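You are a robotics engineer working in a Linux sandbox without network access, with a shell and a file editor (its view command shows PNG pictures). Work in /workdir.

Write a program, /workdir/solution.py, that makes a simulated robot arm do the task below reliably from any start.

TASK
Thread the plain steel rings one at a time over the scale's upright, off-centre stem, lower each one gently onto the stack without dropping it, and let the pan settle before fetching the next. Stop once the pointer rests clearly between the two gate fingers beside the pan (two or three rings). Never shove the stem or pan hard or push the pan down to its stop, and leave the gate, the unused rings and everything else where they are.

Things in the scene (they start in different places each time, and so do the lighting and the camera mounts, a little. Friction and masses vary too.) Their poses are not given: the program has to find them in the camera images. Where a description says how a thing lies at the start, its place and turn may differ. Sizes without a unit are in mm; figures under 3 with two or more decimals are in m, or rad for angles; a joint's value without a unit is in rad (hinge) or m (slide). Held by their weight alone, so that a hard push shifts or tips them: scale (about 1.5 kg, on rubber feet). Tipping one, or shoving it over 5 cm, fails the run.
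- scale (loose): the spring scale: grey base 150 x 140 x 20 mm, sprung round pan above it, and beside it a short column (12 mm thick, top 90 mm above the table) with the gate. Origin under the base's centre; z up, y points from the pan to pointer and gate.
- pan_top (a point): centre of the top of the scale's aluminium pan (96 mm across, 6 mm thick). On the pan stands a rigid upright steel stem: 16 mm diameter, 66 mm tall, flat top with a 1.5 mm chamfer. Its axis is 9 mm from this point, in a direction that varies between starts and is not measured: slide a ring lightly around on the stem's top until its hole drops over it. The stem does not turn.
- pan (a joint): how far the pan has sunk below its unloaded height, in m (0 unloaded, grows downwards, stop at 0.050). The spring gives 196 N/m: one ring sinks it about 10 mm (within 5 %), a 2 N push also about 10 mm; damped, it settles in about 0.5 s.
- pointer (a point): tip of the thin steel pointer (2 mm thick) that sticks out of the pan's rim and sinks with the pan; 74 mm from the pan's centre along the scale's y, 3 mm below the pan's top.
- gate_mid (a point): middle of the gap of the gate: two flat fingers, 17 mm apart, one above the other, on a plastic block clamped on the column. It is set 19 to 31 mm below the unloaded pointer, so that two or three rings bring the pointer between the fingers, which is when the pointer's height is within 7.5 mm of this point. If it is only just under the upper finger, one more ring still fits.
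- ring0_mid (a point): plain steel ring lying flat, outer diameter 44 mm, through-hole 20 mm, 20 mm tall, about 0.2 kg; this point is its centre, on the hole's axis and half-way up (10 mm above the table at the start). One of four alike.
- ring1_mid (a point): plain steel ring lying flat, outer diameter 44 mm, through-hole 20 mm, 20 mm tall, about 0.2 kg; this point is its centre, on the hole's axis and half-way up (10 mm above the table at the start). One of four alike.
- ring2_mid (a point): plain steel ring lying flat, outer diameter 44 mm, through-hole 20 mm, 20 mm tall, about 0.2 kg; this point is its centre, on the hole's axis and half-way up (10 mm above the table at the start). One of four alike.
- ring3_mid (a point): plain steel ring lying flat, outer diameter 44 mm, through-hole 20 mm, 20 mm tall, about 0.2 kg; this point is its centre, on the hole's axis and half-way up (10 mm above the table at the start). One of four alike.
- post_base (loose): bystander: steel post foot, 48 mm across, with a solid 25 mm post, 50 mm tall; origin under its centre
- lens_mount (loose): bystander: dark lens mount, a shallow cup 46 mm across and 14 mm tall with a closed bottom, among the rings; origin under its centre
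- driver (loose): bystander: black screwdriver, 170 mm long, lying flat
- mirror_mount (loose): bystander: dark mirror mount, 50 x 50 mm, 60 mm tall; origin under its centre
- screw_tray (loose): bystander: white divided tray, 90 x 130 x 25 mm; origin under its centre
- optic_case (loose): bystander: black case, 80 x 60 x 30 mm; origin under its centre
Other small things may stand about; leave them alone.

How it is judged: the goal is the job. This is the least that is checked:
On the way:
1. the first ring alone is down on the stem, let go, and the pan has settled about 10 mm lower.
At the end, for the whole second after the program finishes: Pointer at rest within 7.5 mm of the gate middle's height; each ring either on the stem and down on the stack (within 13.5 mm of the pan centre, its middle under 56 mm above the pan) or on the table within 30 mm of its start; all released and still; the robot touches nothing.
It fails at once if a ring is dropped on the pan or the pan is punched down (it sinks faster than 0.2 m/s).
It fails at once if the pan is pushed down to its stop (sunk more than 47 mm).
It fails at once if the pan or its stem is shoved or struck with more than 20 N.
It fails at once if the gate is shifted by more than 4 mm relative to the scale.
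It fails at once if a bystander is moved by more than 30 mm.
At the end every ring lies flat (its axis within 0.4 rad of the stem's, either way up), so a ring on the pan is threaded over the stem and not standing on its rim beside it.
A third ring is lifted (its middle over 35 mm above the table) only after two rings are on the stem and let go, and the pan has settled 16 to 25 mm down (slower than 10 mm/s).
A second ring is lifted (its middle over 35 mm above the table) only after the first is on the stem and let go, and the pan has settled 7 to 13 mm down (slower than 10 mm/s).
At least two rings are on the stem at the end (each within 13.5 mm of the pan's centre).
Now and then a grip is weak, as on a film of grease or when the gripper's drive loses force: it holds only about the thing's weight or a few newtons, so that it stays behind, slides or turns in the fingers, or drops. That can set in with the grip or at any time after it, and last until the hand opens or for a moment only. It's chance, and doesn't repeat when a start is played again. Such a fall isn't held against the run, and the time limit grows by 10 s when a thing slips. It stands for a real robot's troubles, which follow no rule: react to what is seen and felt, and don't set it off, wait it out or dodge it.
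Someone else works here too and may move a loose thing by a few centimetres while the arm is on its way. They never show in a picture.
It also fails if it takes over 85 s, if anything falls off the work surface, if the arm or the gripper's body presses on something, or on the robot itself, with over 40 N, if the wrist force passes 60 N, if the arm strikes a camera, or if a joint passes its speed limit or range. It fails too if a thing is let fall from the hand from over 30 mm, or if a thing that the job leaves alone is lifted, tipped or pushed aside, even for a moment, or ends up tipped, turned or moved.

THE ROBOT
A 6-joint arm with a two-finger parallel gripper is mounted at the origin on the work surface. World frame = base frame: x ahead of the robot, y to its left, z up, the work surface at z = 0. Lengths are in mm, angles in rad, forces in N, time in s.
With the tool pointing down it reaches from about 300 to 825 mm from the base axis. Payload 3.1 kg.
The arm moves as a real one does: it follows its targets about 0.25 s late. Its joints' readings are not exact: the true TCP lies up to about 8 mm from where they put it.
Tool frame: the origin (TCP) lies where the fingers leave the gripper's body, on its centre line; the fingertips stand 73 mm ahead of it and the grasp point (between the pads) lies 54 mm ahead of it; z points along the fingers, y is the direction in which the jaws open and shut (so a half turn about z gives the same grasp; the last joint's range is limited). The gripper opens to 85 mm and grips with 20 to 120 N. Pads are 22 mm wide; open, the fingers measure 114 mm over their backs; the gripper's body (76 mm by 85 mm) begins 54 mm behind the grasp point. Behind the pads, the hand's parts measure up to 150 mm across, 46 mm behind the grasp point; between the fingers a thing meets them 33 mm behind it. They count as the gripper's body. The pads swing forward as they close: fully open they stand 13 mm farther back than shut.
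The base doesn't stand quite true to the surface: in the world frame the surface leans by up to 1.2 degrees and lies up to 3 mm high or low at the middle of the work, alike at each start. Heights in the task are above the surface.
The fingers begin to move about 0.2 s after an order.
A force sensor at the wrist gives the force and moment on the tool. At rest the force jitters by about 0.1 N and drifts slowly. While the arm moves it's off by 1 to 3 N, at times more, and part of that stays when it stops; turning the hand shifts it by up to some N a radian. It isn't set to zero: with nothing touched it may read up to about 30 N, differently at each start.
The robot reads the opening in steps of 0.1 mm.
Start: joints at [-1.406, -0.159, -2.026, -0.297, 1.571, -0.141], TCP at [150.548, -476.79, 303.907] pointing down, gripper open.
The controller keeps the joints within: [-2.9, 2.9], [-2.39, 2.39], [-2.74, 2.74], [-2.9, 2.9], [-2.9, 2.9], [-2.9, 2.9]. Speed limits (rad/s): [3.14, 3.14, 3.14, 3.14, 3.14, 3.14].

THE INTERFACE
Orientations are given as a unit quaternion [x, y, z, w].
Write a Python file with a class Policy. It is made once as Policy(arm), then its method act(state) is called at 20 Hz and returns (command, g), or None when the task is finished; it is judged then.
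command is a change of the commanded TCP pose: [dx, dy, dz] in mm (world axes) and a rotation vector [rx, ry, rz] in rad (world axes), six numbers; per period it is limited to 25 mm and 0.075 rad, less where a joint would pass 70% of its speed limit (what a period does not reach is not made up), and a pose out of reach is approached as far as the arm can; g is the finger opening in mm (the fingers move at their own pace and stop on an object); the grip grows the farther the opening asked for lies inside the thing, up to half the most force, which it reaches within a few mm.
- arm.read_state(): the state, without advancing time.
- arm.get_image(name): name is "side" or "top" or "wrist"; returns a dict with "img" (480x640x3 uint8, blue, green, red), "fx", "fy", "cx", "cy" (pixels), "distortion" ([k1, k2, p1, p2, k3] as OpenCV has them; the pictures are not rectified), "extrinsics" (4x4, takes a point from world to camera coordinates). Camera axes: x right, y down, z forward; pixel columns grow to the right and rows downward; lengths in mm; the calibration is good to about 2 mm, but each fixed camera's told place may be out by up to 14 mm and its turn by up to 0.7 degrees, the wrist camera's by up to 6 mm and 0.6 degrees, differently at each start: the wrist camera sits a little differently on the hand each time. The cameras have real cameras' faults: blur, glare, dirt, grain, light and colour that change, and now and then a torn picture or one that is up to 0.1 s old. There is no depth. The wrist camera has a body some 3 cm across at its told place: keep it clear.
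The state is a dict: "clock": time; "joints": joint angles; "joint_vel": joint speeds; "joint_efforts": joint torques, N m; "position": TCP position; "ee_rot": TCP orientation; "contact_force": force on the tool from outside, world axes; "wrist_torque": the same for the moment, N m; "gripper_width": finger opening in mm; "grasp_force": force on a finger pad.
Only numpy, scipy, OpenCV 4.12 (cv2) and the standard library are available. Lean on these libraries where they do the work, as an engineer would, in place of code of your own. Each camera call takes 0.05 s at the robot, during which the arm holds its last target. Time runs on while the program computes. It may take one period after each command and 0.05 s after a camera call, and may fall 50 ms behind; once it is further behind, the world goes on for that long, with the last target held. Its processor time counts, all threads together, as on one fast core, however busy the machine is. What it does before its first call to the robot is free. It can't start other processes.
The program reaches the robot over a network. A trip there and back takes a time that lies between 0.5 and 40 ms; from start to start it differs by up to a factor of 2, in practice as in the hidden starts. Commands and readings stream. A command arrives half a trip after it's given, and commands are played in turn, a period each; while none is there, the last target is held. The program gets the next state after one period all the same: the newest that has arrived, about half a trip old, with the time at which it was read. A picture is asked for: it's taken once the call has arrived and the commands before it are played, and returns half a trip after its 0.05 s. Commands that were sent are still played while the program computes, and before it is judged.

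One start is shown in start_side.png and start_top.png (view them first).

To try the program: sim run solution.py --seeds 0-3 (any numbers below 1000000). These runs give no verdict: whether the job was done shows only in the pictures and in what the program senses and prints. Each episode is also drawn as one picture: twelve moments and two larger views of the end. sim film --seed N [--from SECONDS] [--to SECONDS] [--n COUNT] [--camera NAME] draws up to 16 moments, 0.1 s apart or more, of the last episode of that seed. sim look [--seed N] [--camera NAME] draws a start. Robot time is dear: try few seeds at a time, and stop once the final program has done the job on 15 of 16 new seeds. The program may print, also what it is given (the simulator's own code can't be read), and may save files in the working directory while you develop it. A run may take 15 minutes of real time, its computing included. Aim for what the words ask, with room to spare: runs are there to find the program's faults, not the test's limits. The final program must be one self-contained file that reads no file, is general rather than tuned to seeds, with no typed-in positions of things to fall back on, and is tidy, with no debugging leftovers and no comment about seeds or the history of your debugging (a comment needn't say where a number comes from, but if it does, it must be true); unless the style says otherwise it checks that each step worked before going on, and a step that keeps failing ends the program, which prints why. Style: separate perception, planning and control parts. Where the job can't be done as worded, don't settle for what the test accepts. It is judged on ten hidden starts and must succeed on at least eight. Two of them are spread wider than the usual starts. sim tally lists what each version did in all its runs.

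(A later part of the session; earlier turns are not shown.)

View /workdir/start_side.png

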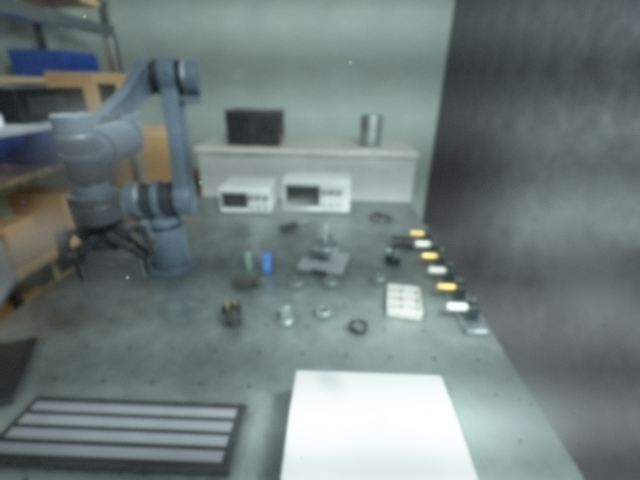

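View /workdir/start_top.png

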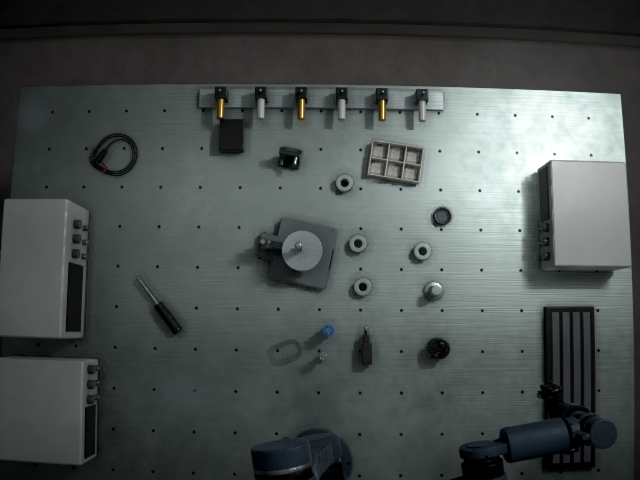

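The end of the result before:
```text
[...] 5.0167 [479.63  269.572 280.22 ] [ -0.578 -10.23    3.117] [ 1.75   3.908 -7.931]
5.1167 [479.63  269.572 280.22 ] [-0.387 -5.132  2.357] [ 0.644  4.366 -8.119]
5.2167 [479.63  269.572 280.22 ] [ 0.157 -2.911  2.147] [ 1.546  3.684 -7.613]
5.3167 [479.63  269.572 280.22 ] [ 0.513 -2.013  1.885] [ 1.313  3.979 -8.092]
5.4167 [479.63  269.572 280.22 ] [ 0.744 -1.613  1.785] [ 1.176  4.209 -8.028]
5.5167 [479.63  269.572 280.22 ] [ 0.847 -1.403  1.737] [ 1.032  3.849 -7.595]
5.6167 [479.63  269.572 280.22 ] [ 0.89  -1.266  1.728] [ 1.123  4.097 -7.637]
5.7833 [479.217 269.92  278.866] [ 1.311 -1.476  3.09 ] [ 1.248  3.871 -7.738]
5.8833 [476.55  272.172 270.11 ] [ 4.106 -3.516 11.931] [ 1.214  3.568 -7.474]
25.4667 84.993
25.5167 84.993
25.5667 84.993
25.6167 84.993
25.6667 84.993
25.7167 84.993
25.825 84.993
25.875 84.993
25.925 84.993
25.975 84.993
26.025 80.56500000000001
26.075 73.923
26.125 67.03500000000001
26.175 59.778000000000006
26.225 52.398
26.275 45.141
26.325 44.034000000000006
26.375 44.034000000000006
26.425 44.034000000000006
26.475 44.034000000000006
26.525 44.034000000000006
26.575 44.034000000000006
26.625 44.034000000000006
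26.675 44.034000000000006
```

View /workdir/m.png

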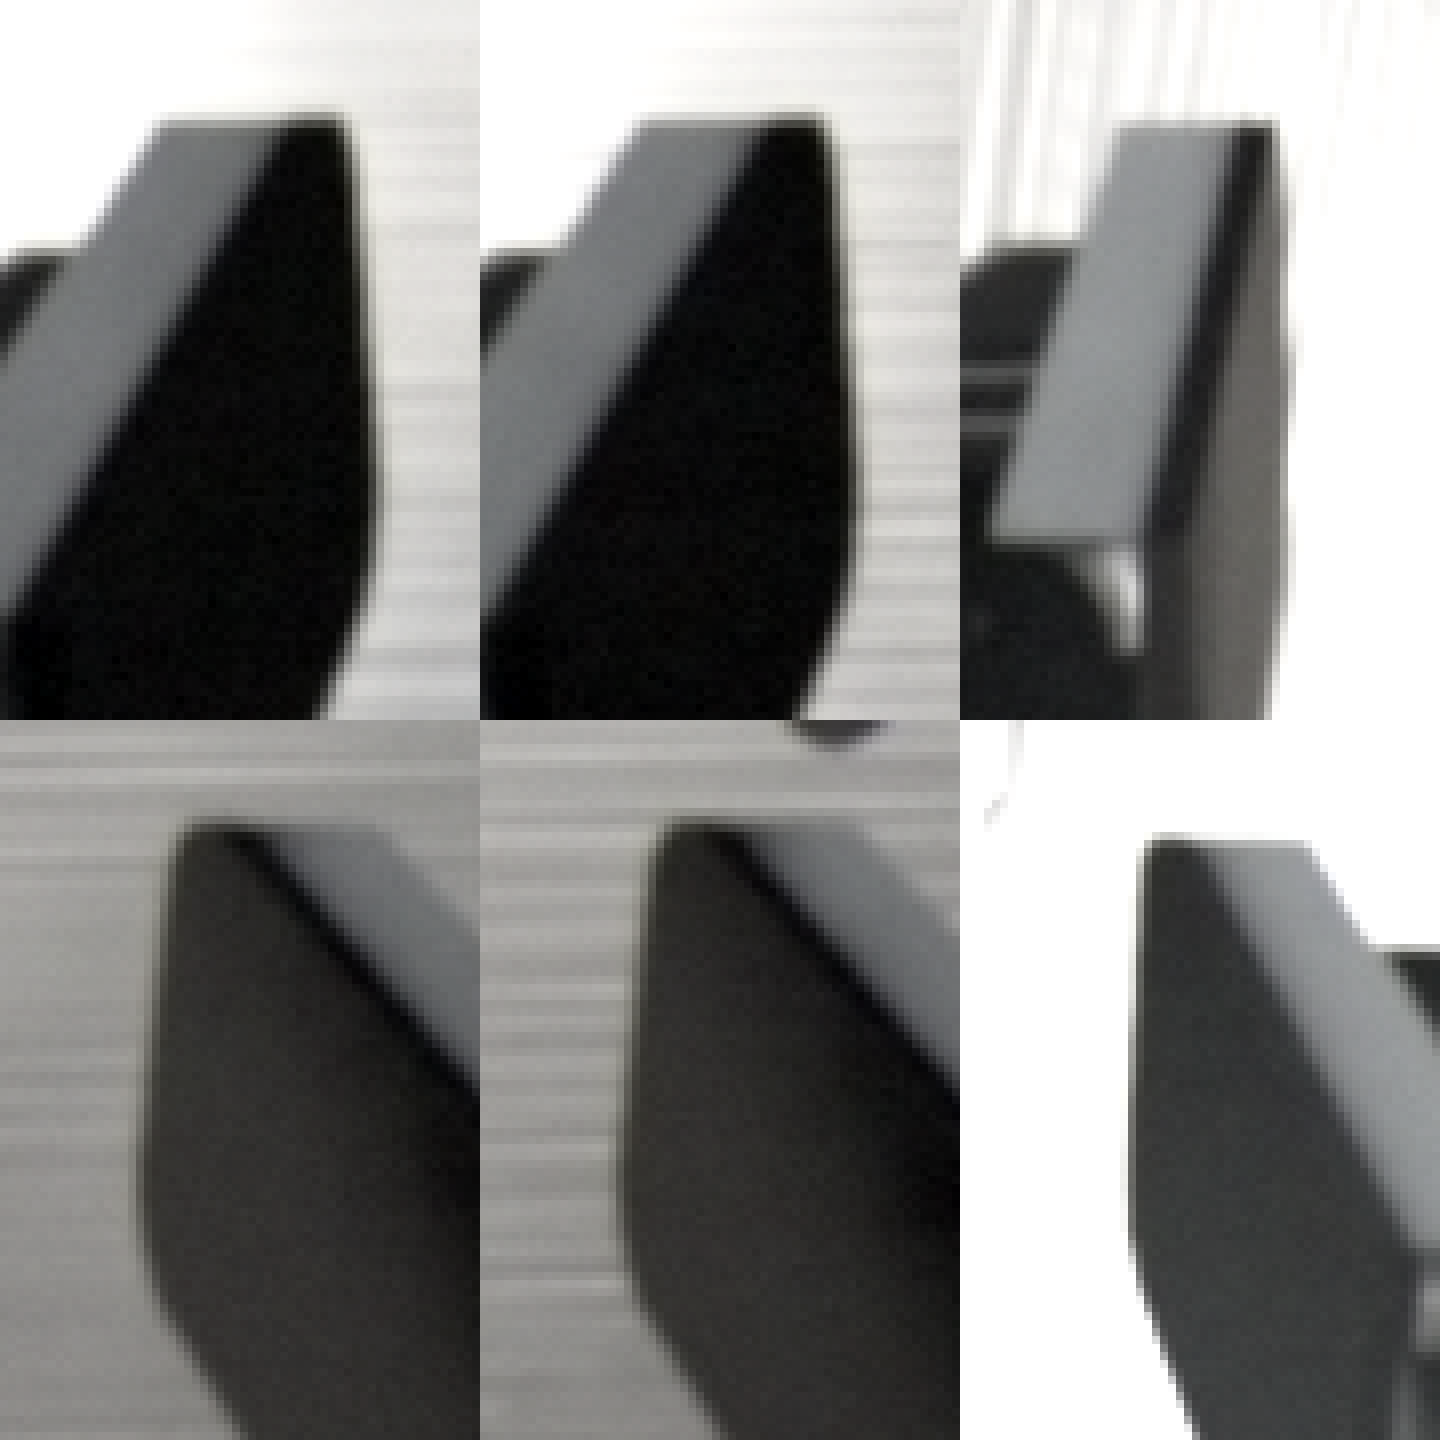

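```bash
cd /workdir; cat > c.py <<E
import pickle,numpy as np,cv2
from scipy.optimize import least_squares,minimize
from scipy.ndimage import map_coordinates as mc
np.set_printoptions(precision=2,suppress=True,linewidth=200)
shots,log=pickle.load(open('d/e1.pkl','rb'));S=shots[1:];E=pickle.load(open('d/E.pkl','rb'));d=S[0]
K=np.array([[d['fx'],0,d['cx']],[0,d['fy'],d['cy']],[0,0,1]])
def pr(i,P): return cv2.projectPoints(np.reshape(P,(-1,3))@E[i][:3,:3].T+E[i][:3,3],np.zeros(3),np.zeros(3),K,d['distortion'])[0][:,0]
O={4:(260,200),5:(260,205),3:(140,30),7:(240,60)}
def px(i,u,v):
    if i in(4,5):u,v=799-u,599-v
    return np.array(O[i])+(np.array([u,v])+.5)/5-.5
def tri(o,raw=0):
    f=least_squares(lambda P:np.ravel([pr(i,P)[0]-(p if raw else px(i,*p)) for i,p in o.items()]),[480,300,60]);return f.x,np.abs(f.fun).max()
G=[cv2.GaussianBlur(cv2.cvtColor(s['img'],6).astype(float),(0,0),.8) for s in S]
a=np.linspace(0,6.283,120);U=np.c_[np.cos(a),np.sin(a),0*a]
def sm(i,P): p=pr(i,P);return mc(G[i],p.T[::-1],order=1)
def circ(ids,x0,sg=1):
    for w in(3,1.5,.7): x0=minimize(lambda x:-sum(np.tanh(sg*(sm(i,x[:3]+U*(x[3]-w))-sm(i,x[:3]+U*(x[3]+w)))/100).mean() for i in ids),x0,method='Nelder-Mead',options=dict(initial_simplex=np.vstack([x0,x0+np.eye(4)*w]))).x
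    return x0
c,_=tri({1:(316,263),3:(325,153),4:(441,277),7:(305,243)},1)
pan=circ([1,2,3,4,5,6,7],np.r_[c,48]);print('pan',pan)
c,_=tri({0:(310,257),8:(318,286),9:(315,258),10:(351,287)},1);print('ring',c,circ([0,8,9,10],np.r_[c,10],-1))
pts=dict(pp={4:(482,230),5:(478,243),3:(358,263),7:(459,302)},pm={4:(482,143),5:(479,176),3:(301,376),7:(321,288)},col={4:(616,115),5:(618,107),3:(150,240),7:(404,128)},
b1={4:(552,270),5:(545,290),3:(318,222),7:(497,225)},b2={4:(675,268),5:(683,290),3:(183,140),7:(500,70)},b3={4:(548,405),5:(543,473)},f1={4:(550,284),5:(541,310),3:(318,232),7:(467,235)},f2={4:(400,284),5:(388,308)},f3={4:(404,385),5:(393,453)})
y=tri(pts['col'])[0]-pan[:3];y[2]=0;y/=np.linalg.norm(y);Rm=np.array([[y[1],-y[0],0],y,[0,0,1]]);o=np.r_[pan[:2],0]
for k,v in pts.items(): P,e=tri(v);print(k,Rm@(P-o),e)
for k,v in dict(stem={2:(323,292.5),3:(322.3,144.5),4:(456,357),5:(456,386),7:(318,272)},c1={1:(280,120),4:(333,132),5:(336,131),7:(418,142)},c2={1:(438,194),3:(457,101),4:(537,136),5:(574,130),7:(390,317)},c3={3:(197,200),7:(211,121),1:(205,281),6:(126,280)},t={4:(280,202),5:(277,185),7:(360,76)}).items(): P,e=tri(v,1);print(k,Rm@(P-o),e)
ims=[]
for i,ax,val in((3,2,22),(7,2,22),(4,0,9),(5,0,9)):
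    if ax==2: A,B=np.meshgrid(np.arange(-80,120,.25),np.arange(-90,90,.25));P=np.stack([B,A,A*0+val],-1)
    else: A,B=np.meshgrid(np.arange(30,110,.1),np.arange(100,20,-.1));P=np.stack([A*0+val,A,B],-1)
    m=pr(i,P@Rm+o).reshape(*A.shape,2).astype('f4');im=cv2.remap(S[i]['img'],m,None,cv2.INTER_CUBIC);st=40 if ax==2 else 100
    im[::st,::4]=(0,0,255);im[::4,::st]=(0,0,255);ims.append(im)
cv2.imwrite('m.png',np.vstack([np.hstack(ims[:2]),np.hstack(ims[2:])]))
E
python3 c.py
```

View /workdir/m.png

```text
pan [456.51 277.69  77.47  47.64]
ring [480.24 -93.78  17.1 ] [480.15 -93.77  19.26  10.5 ]
pp [ 8.06 76.55 75.39] 0.951110955009483
pm [-6.95 76.73 76.4 ] 0.9398681292897919
col [-0.   93.78 89.3 ] 0.7129758657952152
b1 [10.7  85.   69.97] 2.93940606220184
b2 [ 10.53 102.05  69.9 ] 2.069996166869146
b3 [11.42 85.15 42.16] 0.3372075326602726
f1 [ 8.82 84.74 65.71] 0.9151733865122083
f2 [ 9.27 65.3  66.48] 0.016549186122347237
f3 [ 8.53 65.09 43.36] 0.21442575576293166
stem [  6.74   6.17 142.66] 1.1723917810821263
c1 [75.52 69.05 17.12] 6.9586353360888324
c2 [ 75.89 -67.03  18.31] 4.573712723983334
c3 [-75.36  69.29   5.97] 2.663489454087312
t [ 27.52 108.03  17.88] 2.263961697802614
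```

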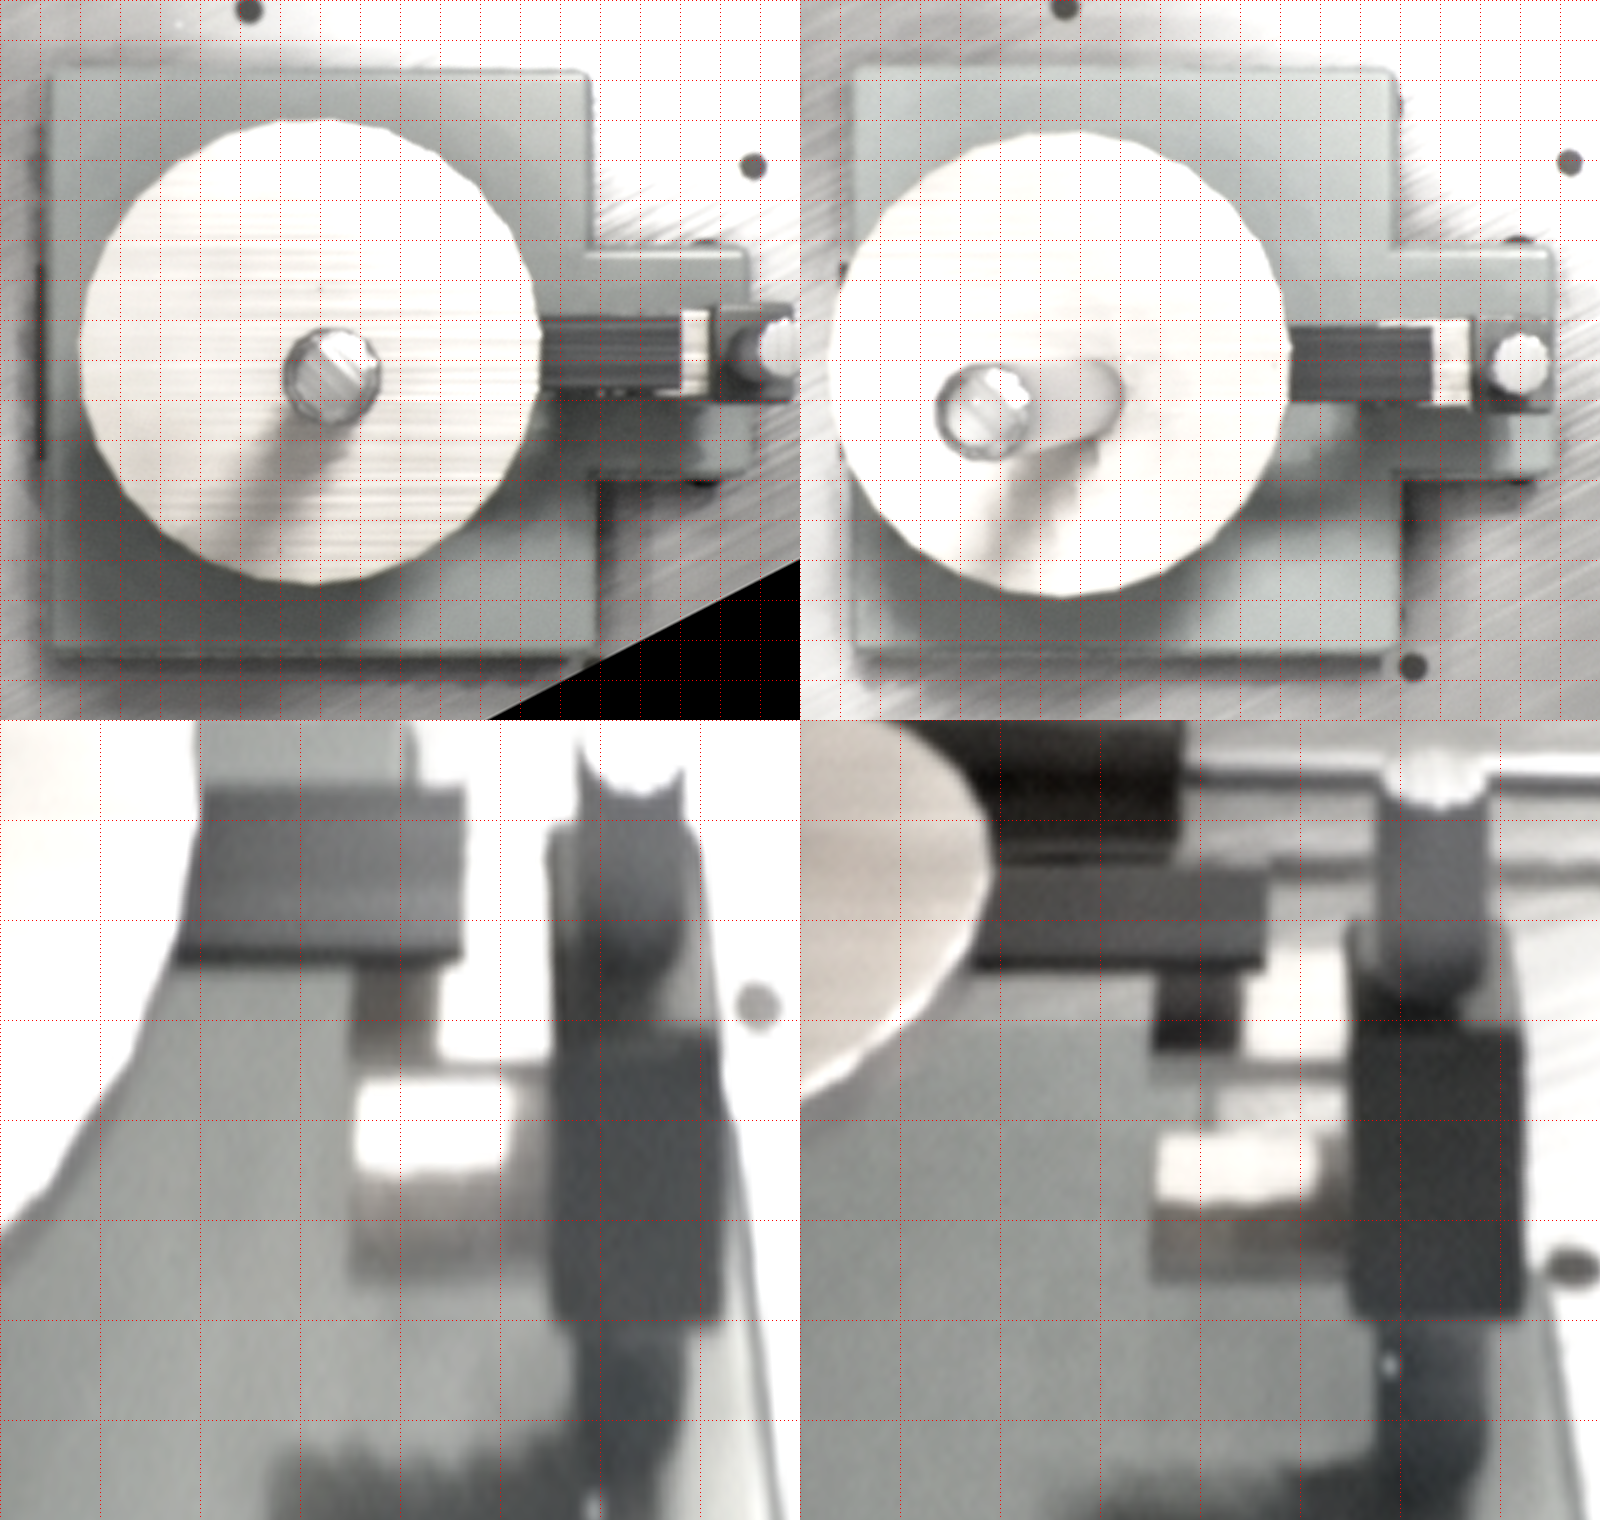

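```bash
cd /workdir; cat > p1.py <<'E'
"""Thread steel rings over a spring scale's stem until its pointer rests in the gate.

Perception fits outlines of the known parts to the pictures, planning turns the fitted poses
into hand poses, control moves the arm, and the task ties them together. Units: mm, rad, N, s.
"""
from dataclasses import dataclass, field, replace

import cv2
import numpy as np
from scipy.ndimage import map_coordinates, maximum_filter
from scipy.optimize import least_squares, linear_sum_assignment
from scipy.spatial.transform import Rotation

cv2.setNumThreads(1)

X, Y, Z = np.eye(3)
PERIOD = 0.05

RING_RADIUS, RING_HEIGHT, HOLE_RADIUS = 22.0, 20.0, 10.0
RING_BEVEL = 0.5                # a ring's face ends this much short of its walls
SINK_PER_RING = 10.0
PAN_RADIUS, PAN_HEIGHT = 47.8, 78.0
STEM_RADIUS, STEM_HEIGHT, STEM_OFFSET, STEM_CHAMFER = 8.0, 66.0, 9.0, 1.5
POINTER_DROP = 3.0              # below the pan's top
GATE_DEPTHS = (19.0, 31.0)      # below the unloaded pointer
OPEN_TIP, HOLDING_TIP = 60.0, 71.0  # fingertips ahead of the TCP, wide open and on a ring


class Failure(Exception):
    """The job cannot go on."""


def heading(angle):
    """Horizontal unit vector(s) at the given angle(s) from x."""
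    return np.stack([np.cos(angle), np.sin(angle), np.zeros_like(angle)], axis=-1)


def bearing(vector):
    return np.arctan2(vector[1], vector[0])


def flat_distance(a, b):
    return np.hypot(a[0] - b[0], a[1] - b[1])


@dataclass
class Pose:
    position: np.ndarray
    rotation: Rotation = field(default_factory=Rotation.identity)

    def to_world(self, local):
        return self.position + self.rotation.apply(local)

    def to_local(self, point):
        return self.rotation.inv().apply(point - self.position)


@dataclass
class Scale:
    """What is known of the scale. Its frame has its origin at the centre of the pan's top."""
    pan: np.ndarray
    yaw: float = 0.0
    lean: np.ndarray = field(default_factory=lambda: np.zeros(2))
    stem: np.ndarray = field(default_factory=lambda: np.zeros(2))
    sink: float = 0.0
    gate_depth: float = float(np.mean(GATE_DEPTHS))

    @property
    def pose(self):
        return Pose(self.pan, Rotation.from_euler("zxy", [self.yaw, *self.lean]))

    @property
    def up(self):
        return self.pose.rotation.apply(Z)

    @property
    def rings(self):
        return int(round(self.sink / SINK_PER_RING))

    def on_stem(self, height):
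        """The point of the stem's axis at a height above the pan."""
        return self.pose.to_world([*self.stem, height])


# ---------------------------------------------------------------------------------------------
# Perception: pictures and outline fitting
# ---------------------------------------------------------------------------------------------

class View:
    """A picture with its camera model; `shift` corrects the camera's place, in its own axes."""

    def __init__(self, shot, hand=None, shift=np.zeros(3)):
        grey = cv2.cvtColor(shot["img"], cv2.COLOR_BGR2GRAY).astype(np.float32)
        self.grey = cv2.GaussianBlur(grey, (0, 0), 0.7)
        self.focal = np.array([shot["fx"], shot["fy"]])
        self.centre = np.array([shot["cx"], shot["cy"]])
        self.distortion = np.asarray(shot["distortion"], float)
        extrinsics = np.asarray(shot["extrinsics"], float)
        self.axes = extrinsics[:3, :3]
        self.eye = (shift - extrinsics[:3, 3]) @ self.axes
        self.hand = hand

    def project(self, points):
        """As cv2.projectPoints, without the cost of its Jacobians."""
        local = (points - self.eye) @ self.axes.T
        x, y = local[..., 0] / local[..., 2], local[..., 1] / local[..., 2]
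        k1, k2, p1, p2, k3 = self.distortion
        r2 = x * x + y * y
        radial = 1 + r2 * (k1 + r2 * (k2 + r2 * k3))
        u = x * radial + 2 * p1 * x * y + p2 * (r2 + 2 * x * x)
        v = y * radial + 2 * p2 * x * y + p1 * (r2 + 2 * y * y)
        return np.stack([u, v], axis=-1) * self.focal + self.centre

    def sample(self, pixels):
        """Brightness at the pixels; NaN outside the picture."""
        return map_coordinates(self.grey, [pixels[..., 1], pixels[..., 0]], order=1, cval=np.nan)

    def plan(self, middle, half_size, step):
        """The picture laid on the level plane through `middle`: (world points, brightness)."""
        dx, dy = np.meshgrid(*(np.arange(-h, h + step, step) for h in half_size), indexing="ij")
        points = middle + np.stack([dx, dy, np.zeros_like(dx)], axis=-1)
        return points, self.sample(self.project(points))

    def trace(self, edges):
        """Pixels of an outline and its unit normals, which point to the part's inside."""
        pixels, ahead, inside = self.project(np.stack([edges[:, :3], edges[:, 3:6], edges[:, 6:9]]))
        normals = (ahead - pixels)[:, ::-1] * [1, -1]
        normals *= np.sign(np.sum(normals * (inside - pixels), axis=1, keepdims=True))
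        return pixels, normals / (np.linalg.norm(normals, axis=1, keepdims=True) + 1e-9)


# An outline is an array with a row per edge point: the point, a neighbour along the edge,
# a neighbour inside the part, and how the inside looks against the outside.
BRIGHT, DARK, EITHER = 1, -1, 0


def outline(points, along, inward, shade):
    return np.column_stack([points, points + along, points + inward, np.full(len(points), shade)])


def line(start, end, inward, shade, spacing=1.5):
    span = np.subtract(end, start)
    length = np.linalg.norm(span)
    points = np.linspace(start, end, int(length / spacing + 1.01))
    return outline(points, span / length, inward, shade)


def arc(centre, radius, shade, count, middle=0.0, half_span=np.pi):
    angles = middle + half_span * (2 * (np.arange(count) + 0.5) / count - 1)
    out = heading(angles)
    return outline(centre + radius * out, heading(angles + np.pi / 2), -out, shade)


def placed(pose, *parts):
    edges = np.vstack(parts)
    edges[:, :9] = pose.to_world(edges[:, :9].reshape(-1, 3)).reshape(-1, 9)
    return edges


def edge_steps(view, edges, offsets, width):
    """Brightness step of the expected sign across each edge point, at offsets along its normal."""
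    pixels, normals = view.trace(edges)
    at = pixels[:, None] + offsets[:, None] * normals[:, None]
    across = width * normals[:, None]
    steps = np.nan_to_num(view.sample(at + across) - view.sample(at - across))
    shade = edges[:, 9:]
    return np.where(shade == EITHER, np.abs(steps), steps * shade), pixels, normals


def contrast(view, edges, width=1.5):
    """How well an outline lies on edges of the picture, up to 1."""
    return np.tanh(edge_steps(view, edges, np.zeros(1), width)[0] / 25).mean()


def nearest_edges(view, edges, reach):
    """The strongest edge within `reach` pixels of each point: (pixels, normals, weights)."""
    pitch = 0.25
    offsets = np.arange(-reach, reach + pitch, pitch)
    steps, pixels, normals = edge_steps(view, edges, offsets, 0.8)
    middle = steps[:, 1:-1]
    peaks = np.where((middle >= steps[:, :-2]) & (middle > steps[:, 2:]), middle, 0)
    best = np.argmax(peaks * (1 - 0.5 * (offsets[1:-1] / reach) ** 2), axis=1)
    strength = peaks[np.arange(len(edges)), best]
    weights = np.clip((strength - 2) / 12, 0, 1)
    return pixels + offsets[best + 1, None] * normals, normals, weights


def fit(views, model, guess, spread, reaches=(5, 3, 2)):
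    """Fit the parameters of `model(parameters, view)`, an outline, to the views' edges.

    `spread` is the uncertainty of the guess. Returns the parameters and, for each view,
    the share of the outline that lies on an edge.
    """
    guess = values = np.array(guess, float)

    def misses(trial):
        return [np.sum((view.project(model(trial, view)[:, :3]) - pixels) * normals, axis=1)
                for view, (pixels, normals, _) in zip(views, found)]

    def residuals(trial):
        weighted = [miss * weights for miss, (_, _, weights) in zip(misses(trial), found)]
        return np.concatenate(weighted + [(trial - guess) / spread])

    for reach in reaches:
        found = [nearest_edges(view, model(values, view), reach) for view in views]
        values = least_squares(residuals, values, loss="cauchy", f_scale=0.35 * reach,
                               x_scale=spread, ftol=1e-3, max_nfev=8).x
    return values, [np.mean((np.abs(miss) < 1.5) & (weights > 0.2))
                    for miss, (_, _, weights) in zip(misses(values), found)]


def disc_response(image, radius):
    """Per pixel, the share of a circle about it along which the inside is brighter, -1 to 1."""
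    slopes = [np.nan_to_num(slope) for slope in np.gradient(image)]
    size = np.hypot(*slopes) + 2.0
    half = int(radius) + 4
    offsets = np.mgrid[-half:half + 1, -half:half + 1]
    distance = np.hypot(*offsets) + 1e-6
    band = np.exp(-0.5 * ((distance - radius) / 0.8) ** 2)
    return -sum(cv2.filter2D(slope / size, -1, band / band.sum() * offset / distance,
                             borderType=cv2.BORDER_CONSTANT)
                for slope, offset in zip(slopes, offsets))


def best_places(points, score, floor, apart):
    """World points of the local maxima of a score map, best first."""
    peaks = (score == maximum_filter(score, apart)) & (score > floor)
    return list(points[peaks][np.argsort(-score[peaks])])


# ---------------------------------------------------------------------------------------------
# Perception: the hand and the rings
# ---------------------------------------------------------------------------------------------

def wrist_camera_shift(views, opening):
    """Error of the wrist camera's told place, from where it sees the open pads; None if unseen."""
    parts = []
    for side in (-1, 1):
        y = side * opening / 2
        parts += [line([-7, y, OPEN_TIP], [7, y, OPEN_TIP], -Z, DARK, 1),
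                  line([-11, y, OPEN_TIP - 22], [-11, y, OPEN_TIP - 5], X, DARK, 1),
                  line([10, y + side, OPEN_TIP], [10, y + 6 * side, OPEN_TIP], -Z, DARK, 0.5)]
    pads = np.vstack(parts)

    def model(offset, view):
        return placed(Pose(view.hand.to_world(offset), view.hand.rotation), pads)

    trials = np.mgrid[-7:7.1:2, -7:7.1:2, -6:6.1:4].reshape(3, -1).T
    guess = max(trials, key=lambda t: sum(
        edge_steps(view, model(t, view), np.zeros(1), 5)[0].mean() for view in views))
    offset, support = fit(views, model, guess, np.full(3, 6.0), (8, 4, 2))
    if max(support) < 0.6:
        return None
    return -views[0].axes @ views[0].hand.rotation.apply(offset)


def ring_candidates(view, middle, half_size, step):
    """Places on a level plane that look like a ring's top: a dark hole in a bright face."""
    points, image = view.plan(middle, half_size, step)
    score = -disc_response(image, HOLE_RADIUS / step)
    spokes = heading(np.linspace(0, 2 * np.pi, 16, endpoint=False))
    found = []
    for place in best_places(points, score, 0.35, int(RING_RADIUS / step)):
        hole, face = (view.sample(view.project(place + r * spokes)) for r in (5.5, 15.5))
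        if np.percentile(hole, 70) < 0.85 * np.percentile(face, 20):
            found.append(place)
    return found


def ring_outline(pose, view):
    """Both rims of a ring's top face, whose centre is at `pose`, and the hole's lower rim."""
    eye = pose.to_local(view.eye)
    return placed(pose,
                  arc(0 * Z, HOLE_RADIUS + RING_BEVEL, DARK, 48),
                  arc(0 * Z, RING_RADIUS - RING_BEVEL, EITHER, 64))


def locate_ring(view, near, radius=60.0):
    """Centre of the top of the flat-lying ring that is closest to `near`, or None."""
    places = ring_candidates(view, near, (radius + 15, radius + 15), 1.0)
    for place in sorted(places, key=lambda p: flat_distance(p, near))[:4]:
        top, support = refine_ring([view], place)
        if support > 0.55:
            return top
    return None


def refine_ring(views, top):
    top, support = fit(views, lambda p, view: ring_outline(Pose(p), view), top, np.full(3, 3.0))
    return top, min(support)


# ---------------------------------------------------------------------------------------------
# Perception: the scale
# ---------------------------------------------------------------------------------------------

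PAN_OUTLINE = arc(0 * Z, PAN_RADIUS, BRIGHT, 120)


def base_outline(sink):
    """The base's top, with the tab that carries the column."""
    z = 19 - PAN_HEIGHT + sink
    parts = [line([-70, -70, z], [70, -70, z], Y, EITHER, 6),
             line([-24, 109, z], [24, 109, z], -Y, EITHER, 3)]
    for side in (-1, 1):
        parts += [line([75 * side, -65, z], [75 * side, 65, z], -side * X, EITHER, 6),
                  line([34 * side, 70, z], [70 * side, 70, z], -Y, EITHER, 6),
                  line([29 * side, 74, z], [29 * side, 104, z], -side * X, EITHER, 3)]
    return np.vstack(parts)


def pointer_outline(eye):
    """The pointer's long sides as seen from `eye`, in the scale's frame."""
    parts = []
    for side in (-1, 1):
        z = -POINTER_DROP - np.sign(side * eye[0] - 7.5)
        parts.append(line([7.5 * side, 51, z], [7.5 * side, 63, z], -side * X, DARK, 0.75))
    return np.vstack(parts)


def stem_outline(foot, eye):
    """The stem's top, flanks and foot as seen from `eye`, in the scale's frame."""
    foot = np.append(foot, 0.0)
    facing = bearing(eye - foot)
    parts = [arc(foot + (STEM_HEIGHT - STEM_CHAMFER) * Z, STEM_RADIUS, EITHER, 20, facing + np.pi, 1.6),
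             arc(foot + STEM_HEIGHT * Z, STEM_RADIUS - STEM_CHAMFER, EITHER, 20),
             arc(foot, STEM_RADIUS, DARK, 14, facing, 1.3)]
    for turn in (-np.pi / 2, np.pi / 2):
        out = heading(facing + turn)
        flank = foot + STEM_RADIUS * out
        parts += [line(flank + 3 * Z, flank + 27 * Z, -out, DARK, 3),
                  line(flank + 30 * Z, flank + 60 * Z, -out, EITHER, 3)]
    return np.vstack(parts)


def gate_outline(side):
    """The level edges of the gate's block and fingers about its middle, seen from one side."""
    block, finger = 10.5 * side, 9.0 * side
    return np.vstack([line([block, 87, 14.7], [block, 101, 14.7], -Z, DARK, 1),
                      line([block, 87, -14.3], [block, 101, -14.3], Z, DARK, 1),
                      line([finger, 67, 11.2], [finger, 83, 11.2], -Z, DARK, 1),
                      line([finger, 67, 8.5], [finger, 83, 8.5], Z, DARK, 2),
                      line([finger, 67, -8.5], [finger, 83, -8.5], -Z, DARK, 2),
                      line([finger, 67, -11.2], [finger, 83, -11.2], Z, DARK, 1),
                      line([-finger, 78, 11.2], [-finger, 83, 11.2], side * X, EITHER, 1)])


def pan_candidates(view, middle, half_size, step):
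    points, image = view.plan(middle, half_size, step)
    return best_places(points, disc_response(image, PAN_RADIUS / step), 0.25, int(PAN_RADIUS / step))


def locate_scale(view, scale, turn=0.6):
    """The scale with its pan's place, sink and yaw (within `turn`) measured anew, or None."""
    lean = scale.pose.rotation
    for place in pan_candidates(view, scale.pan, (130, 130), 2.0)[:2]:
        pan, (support,) = fit([view], lambda p, _: placed(Pose(p, lean), PAN_OUTLINE),
                              place, np.full(3, 10.0), (10, 4, 2))
        if support > 0.45:
            break
    else:
        return None
    scale = replace(scale, pan=pan, sink=scale.sink + (scale.pan - pan) @ scale.up)
    body = np.vstack([base_outline(scale.sink), pointer_outline(Z)])
    trials = [replace(scale, yaw=scale.yaw + t) for t in np.arange(-turn, turn, 0.02)]
    return max(trials, key=lambda s: contrast(view, placed(s.pose, body), 2.5))


def survey_stem(above, aside, scale):
    """The unloaded scale with its stem's place and its lean measured in two views, or None."""
    eyes = {view: scale.pose.to_local(view.eye) for view in (above, aside)}
    feet = STEM_OFFSET * heading(np.arange(0, 2 * np.pi, 0.1))[:, :2]
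    slant, _ = fit([aside], lambda p, _: placed(replace(scale, pan=p).pose, PAN_OUTLINE),
                   scale.pan, np.full(3, 2.0), (8, 4, 2))
    poses = {above: scale.pose, aside: replace(scale, pan=slant).pose}
    foot = max(feet, key=lambda f: sum(
        contrast(view, placed(poses[view], stem_outline(f, eyes[view])), 2.5) for view in eyes))
    plates = {view: np.vstack([PAN_OUTLINE, pointer_outline(eye)]) for view, eye in eyes.items()}

    def as_scale(p, view):
        pan = p[:3] if view is above else p[:3] + p[8:]
        return replace(scale, pan=pan, yaw=p[3], lean=p[4:6], stem=p[6:8], sink=0.0)

    def model(p, view):
        return placed(as_scale(p, view).pose, plates[view], stem_outline(p[6:8], eyes[view]))

    values, support = fit([above, aside], model,
                          [*scale.pan, scale.yaw, *scale.lean, *foot, *(slant - scale.pan)],
                          np.array([3, 3, 3, 0.03, 0.01, 0.01, 2, 2, 1, 1, 1]))
    found = as_scale(values, above)
    if min(support) < 0.55 or abs(np.linalg.norm(found.stem) - STEM_OFFSET) > 1.5:
        return None
    return found


def read_pointer(above, aside, scale):
    """Height of the pointer over the gate's middle, or None if the gate cannot be made out."""
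    eyes = {view: scale.pose.to_local(view.eye) for view in (above, aside)}
    plates = {view: np.vstack([PAN_OUTLINE, pointer_outline(eye)]) for view, eye in eyes.items()}

    def pose_in(p, view):
        return replace(scale, pan=p[:3] if view is above else p[:3] + p[4:], yaw=p[3]).pose

    values, support = fit([above, aside], lambda p, view: placed(pose_in(p, view), plates[view]),
                          [*scale.pan, scale.yaw, 0, 0, 0], np.array([3, 3, 3, 0.03, 2, 2, 2]),
                          (7, 3, 2))
    pose = pose_in(values, aside)
    gate = gate_outline(np.sign(eyes[aside][0]))
    heights = np.arange(GATE_DEPTHS[0] - 3, GATE_DEPTHS[1] + 3, 0.2) - scale.sink
    scores = [contrast(aside, placed(Pose(pose.to_world(-(POINTER_DROP + h) * Z), pose.rotation), gate), 1.0)
              for h in heights]
    if min(support) < 0.45 or max(scores) < 0.2:
        return None
    return heights[np.argmax(scores)]
E
cat > vis.py <<'E'
import cv2,numpy as np
def draw(v,e,size=500,pad=12):
    p,_=v.trace(e);lo=p.min(0)-pad;hi=p.max(0)+pad;s=size/(hi-lo).max()
    im=cv2.warpAffine(v.grey,np.array([[s,0,-s*lo[0]],[0,s,-s*lo[1]]]),(size,size),flags=cv2.INTER_CUBIC);im=cv2.cvtColor(im.clip(0,255).astype('u1'),8)
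    for q in (p-lo)*s: cv2.circle(im,tuple(int(round(a)) for a in q),1,(0,0,255),-1)
    return im
def grid(ims,n,f='m.png'):
    ims=list(ims)
    while len(ims)%n: ims.append(ims[0]*0)
    cv2.imwrite(f,np.vstack([np.hstack(ims[i:i+n]) for i in range(0,len(ims),n)]))
E
cat > t1.py <<'E'
import p1,pickle,time
from p1 import *
from vis import *
np.set_printoptions(precision=3,suppress=True,linewidth=200)
ims=[];f0=p1.fit
def fit(views,model,*a):
    t=time.process_time();r=f0(views,model,*a);print('   fit',r[0],np.round(r[1],2),round(time.process_time()-t,3))
    for v in views: ims.append(draw(v,model(r[0],v),400))
    return r
p1.fit=fit
shots,log=pickle.load(open('d/e1.pkl','rb'));S=shots[1:]
H=lambda d:Pose(d['st']['position'],Rotation.from_quat(d['st']['ee_rot']))
t=time.time();sh=wrist_camera_shift([View(S[i],H(S[i])) for i in(0,1)],85);print(sh,time.time()-t)
V=[View(d,H(d),sh) for d in S]
for f in ['start_top.png']+['pics/look_%d.png'%i for i in (6,5,4,3,2,1)]:
    top=View(dict(shots[0],img=cv2.imread(f)));t=time.time()
    r=ring_candidates(top,np.array([550,0,20.]),(300,560),2.);p=pan_candidates(top,np.array([550,0,78.]),(300,560),2.5)
    print(f,top.project(np.array(r)).round().tolist(),top.project(np.array(p)).round().tolist(),time.time()-t)
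sc=locate_scale(V[1],Scale(p[0]),np.pi);print(sc)
for k in(4,5):
    s=survey_stem(V[1],V[k],sc);print(s,s.on_stem(66));h=read_pointer(V[1],V[k],s);print(h);del ims[-2:]
    ims.append(draw(V[k],placed(Pose(s.pose.to_world(-(3+h)*Z),s.pose.rotation),gate_outline(1)),400))
for k in(0,8,9,10): print(locate_ring(V[k],np.array([494,-99,20.])))
grid(ims,5)
E
python3 t1.py
```

View /workdir/m.png

```text
   fit [-2.746  2.613 -2.201] [0.67 0.67] 0.013
[-2.611 -3.235  1.39 ] 0.08484363555908203
start_top.png [[345.0, 182.0], [422.0, 251.0], [363.0, 287.0], [357.0, 243.0], [428.0, 296.0], [338.0, 192.0], [297.0, 250.0], [412.0, 255.0], [348.0, 249.0], [411.0, 185.0], [409.0, 126.0], [353.0, 293.0], [109.0, 173.0], [419.0, 159.0], [278.0, 252.0], [365.0, 175.0], [316.0, 290.0], [289.0, 159.0], [275.0, 232.0], [132.0, 163.0], [333.0, 185.0], [297.0, 273.0], [367.0, 149.0], [317.0, 361.0], [277.0, 226.0], [132.0, 145.0], [173.0, 331.0], [103.0, 152.0], [164.0, 318.0], [399.0, 173.0], [384.0, 153.0], [268.0, 251.0]] [[302.0, 250.0], [263.0, 141.0], [510.0, 225.0], [508.0, 202.0], [519.0, 164.0], [362.0, 157.0], [511.0, 184.0], [288.0, 307.0], [523.0, 301.0], [349.0, 317.0], [413.0, 207.0], [273.0, 302.0], [247.0, 287.0], [135.0, 317.0], [509.0, 271.0], [399.0, 293.0], [382.0, 201.0], [306.0, 311.0], [484.0, 133.0], [510.0, 260.0], [343.0, 162.0], [345.0, 214.0], [524.0, 326.0], [336.0, 307.0], [483.0, 188.0], [388.0, 142.0], [238.0, 232.0], [470.0, 193.0], [487.0, 202.0]] 0.1243143081665039
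pics/look_6.png [[396.0, 309.0], [342.0, 209.0], [320.0, 291.0], [443.0, 210.0], [369.0, 131.0], [288.0, 250.0], [328.0, 357.0], [267.0, 158.0], [385.0, 131.0], [115.0, 179.0], [280.0, 229.0], [421.0, 156.0], [402.0, 131.0], [352.0, 204.0], [541.0, 253.0], [538.0, 214.0], [535.0, 172.0], [539.0, 239.0]] [[262.0, 215.0], [392.0, 144.0], [117.0, 315.0], [124.0, 270.0], [166.0, 291.0], [314.0, 139.0], [299.0, 174.0], [245.0, 164.0], [143.0, 280.0], [134.0, 221.0], [245.0, 134.0], [121.0, 293.0], [422.0, 146.0], [397.0, 340.0], [317.0, 236.0], [441.0, 133.0], [427.0, 319.0], [241.0, 147.0], [125.0, 200.0], [179.0, 295.0], [139.0, 132.0], [97.0, 348.0], [252.0, 322.0], [337.0, 137.0], [456.0, 239.0], [520.0, 337.0], [340.0, 357.0], [149.0, 161.0], [285.0, 127.0], [480.0, 335.0], [425.0, 292.0], [262.0, 275.0], [342.0, 331.0], [506.0, 203.0], [261.0, 187.0], [228.0, 312.0]] 0.08914875984191895
pics/look_5.png [[468.0, 326.0], [394.0, 290.0], [431.0, 257.0], [305.0, 238.0], [418.0, 135.0], [378.0, 132.0], [138.0, 154.0], [162.0, 272.0], [293.0, 168.0], [393.0, 167.0], [191.0, 237.0], [239.0, 273.0], [132.0, 147.0]] [[212.0, 247.0], [166.0, 318.0], [191.0, 190.0], [352.0, 323.0], [399.0, 200.0], [389.0, 328.0], [343.0, 345.0], [155.0, 224.0], [391.0, 220.0], [411.0, 339.0], [107.0, 202.0], [495.0, 312.0], [406.0, 132.0], [503.0, 332.0], [455.0, 204.0], [510.0, 300.0], [456.0, 223.0], [322.0, 320.0], [382.0, 206.0], [257.0, 347.0], [229.0, 327.0], [399.0, 156.0], [279.0, 124.0], [304.0, 325.0], [232.0, 311.0], [164.0, 242.0], [117.0, 350.0], [242.0, 342.0], [208.0, 291.0], [519.0, 344.0], [321.0, 143.0], [225.0, 340.0], [307.0, 203.0], [241.0, 141.0], [233.0, 201.0], [328.0, 121.0], [407.0, 115.0], [521.0, 323.0], [400.0, 144.0], [305.0, 270.0]] 0.09138655662536621
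pics/look_4.png [[304.0, 262.0], [377.0, 204.0], [475.0, 232.0], [413.0, 220.0], [333.0, 359.0], [252.0, 260.0], [396.0, 279.0], [234.0, 300.0], [315.0, 270.0], [368.0, 166.0], [282.0, 242.0], [424.0, 225.0], [418.0, 231.0], [404.0, 166.0], [280.0, 126.0], [386.0, 166.0], [399.0, 150.0], [415.0, 137.0], [313.0, 152.0], [486.0, 232.0], [451.0, 348.0], [309.0, 160.0], [401.0, 124.0], [308.0, 167.0], [361.0, 123.0]] [[250.0, 263.0], [334.0, 145.0], [385.0, 146.0], [101.0, 186.0], [236.0, 148.0], [183.0, 180.0], [128.0, 290.0], [297.0, 135.0], [117.0, 203.0], [229.0, 302.0], [259.0, 321.0], [277.0, 320.0], [166.0, 314.0], [125.0, 334.0], [186.0, 265.0], [122.0, 217.0], [130.0, 323.0]] 0.08169174194335938
pics/look_3.png [[292.0, 275.0], [386.0, 285.0], [403.0, 191.0], [459.0, 235.0], [538.0, 262.0], [538.0, 248.0], [98.0, 157.0], [239.0, 247.0], [128.0, 150.0], [211.0, 233.0], [537.0, 234.0], [323.0, 364.0], [140.0, 287.0], [253.0, 282.0], [244.0, 264.0], [329.0, 339.0], [536.0, 222.0], [101.0, 175.0], [388.0, 173.0], [471.0, 235.0], [289.0, 160.0], [393.0, 140.0], [275.0, 235.0], [542.0, 316.0], [266.0, 252.0]] [[233.0, 243.0], [127.0, 324.0], [123.0, 302.0], [368.0, 156.0], [214.0, 200.0], [237.0, 190.0], [169.0, 279.0], [240.0, 144.0], [202.0, 199.0], [266.0, 202.0], [216.0, 308.0], [126.0, 268.0], [415.0, 137.0], [354.0, 141.0], [275.0, 289.0], [190.0, 286.0], [181.0, 343.0], [295.0, 242.0], [311.0, 149.0], [288.0, 137.0], [298.0, 232.0], [370.0, 138.0], [160.0, 331.0], [384.0, 337.0], [145.0, 179.0], [340.0, 315.0], [336.0, 344.0], [382.0, 253.0], [96.0, 198.0], [129.0, 193.0], [237.0, 306.0], [332.0, 366.0], [441.0, 324.0], [519.0, 336.0], [410.0, 221.0], [241.0, 325.0]] 0.09129118919372559
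pics/look_2.png [[442.0, 239.0], [375.0, 272.0], [308.0, 259.0], [483.0, 244.0], [179.0, 280.0], [200.0, 274.0], [331.0, 329.0], [164.0, 322.0], [328.0, 356.0], [185.0, 341.0], [120.0, 185.0], [119.0, 152.0], [294.0, 153.0], [245.0, 287.0], [100.0, 167.0], [99.0, 154.0], [534.0, 174.0]] [[203.0, 275.0], [392.0, 138.0], [275.0, 142.0], [320.0, 307.0], [238.0, 321.0], [202.0, 218.0], [308.0, 337.0], [368.0, 242.0], [396.0, 120.0], [382.0, 161.0], [197.0, 147.0], [130.0, 324.0], [151.0, 281.0], [512.0, 239.0], [512.0, 249.0], [113.0, 209.0], [111.0, 298.0], [255.0, 260.0], [225.0, 218.0], [367.0, 308.0], [115.0, 268.0], [141.0, 334.0], [106.0, 311.0], [397.0, 296.0], [359.0, 138.0], [296.0, 327.0], [109.0, 332.0], [348.0, 294.0], [170.0, 173.0], [161.0, 293.0], [386.0, 294.0], [230.0, 141.0], [197.0, 321.0], [326.0, 155.0]] 0.08780050277709961
pics/look_1.png [[472.0, 282.0], [354.0, 266.0], [344.0, 191.0], [387.0, 232.0], [325.0, 360.0], [214.0, 312.0], [385.0, 134.0], [384.0, 151.0], [160.0, 322.0], [286.0, 161.0], [368.0, 133.0], [402.0, 160.0], [285.0, 171.0], [540.0, 242.0]] [[195.0, 274.0], [128.0, 282.0], [153.0, 295.0], [100.0, 345.0], [120.0, 295.0], [429.0, 323.0], [219.0, 224.0], [400.0, 347.0], [242.0, 164.0], [357.0, 220.0], [319.0, 310.0], [363.0, 145.0], [374.0, 146.0], [338.0, 357.0], [130.0, 254.0], [113.0, 327.0], [246.0, 299.0], [375.0, 203.0], [497.0, 303.0], [425.0, 134.0], [311.0, 187.0], [320.0, 134.0], [527.0, 291.0], [198.0, 335.0], [485.0, 310.0], [131.0, 221.0], [334.0, 304.0], [274.0, 140.0], [174.0, 150.0]] 0.09264707565307617
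   fit [458.495 278.854  73.654] [1.] 0.008
Scale(pan=array([458.495, 278.854,  73.654]), yaw=np.float64(-0.5215926535897908), lean=array([0., 0.]), stem=array([0., 0.]), sink=np.float64(4.3459566250677), gate_depth=25.0)
   fit [459.09  279.081  74.081] [0.93] 0.007
   fit [458.355 278.856  72.56   -0.477   0.007   0.02    6.252   5.804  -0.82    0.296   0.055] [0.88 0.88] 0.114
Scale(pan=array([458.355, 278.856,  72.56 ]), yaw=np.float64(-0.4773921395086067), lean=array([0.007, 0.02 ]), stem=array([6.252, 5.804]), sink=0.0, gate_depth=25.0) [467.871 280.705 138.4  ]
   fit [458.41  278.805  72.84   -0.477  -0.79    0.392  -0.155] [0.9  0.95] 0.022
18.99999999999999
   fit [459.543 279.184  75.085] [0.83] 0.008
   fit [458.387 278.819  72.73   -0.483   0.008   0.017   6.355   5.94   -0.591   0.465   1.42 ] [0.88 0.75] 0.095
Scale(pan=array([458.387, 278.819,  72.73 ]), yaw=np.float64(-0.48266812168015805), lean=array([0.008, 0.017]), stem=array([6.355, 5.94 ]), sink=0.0, gate_depth=25.0) [467.878 280.594 138.597]
   fit [458.439 278.793  72.977  -0.48   -0.742   0.54    1.084] [0.89 0.79] 0.024
19.799999999999986
   fit [482.406 -90.275   5.322] [0.98] 0.01
[482.406 -90.275   5.322]
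   fit [482.826 -91.691   7.609] [0.91] 0.01
[482.826 -91.691   7.609]
   fit [484.223 -93.838   9.71 ] [0.83] 0.011
[484.223 -93.838   9.71 ]
   fit [485.4   -90.721  11.96 ] [0.78] 0.011
[485.4   -90.721  11.96 ]
```

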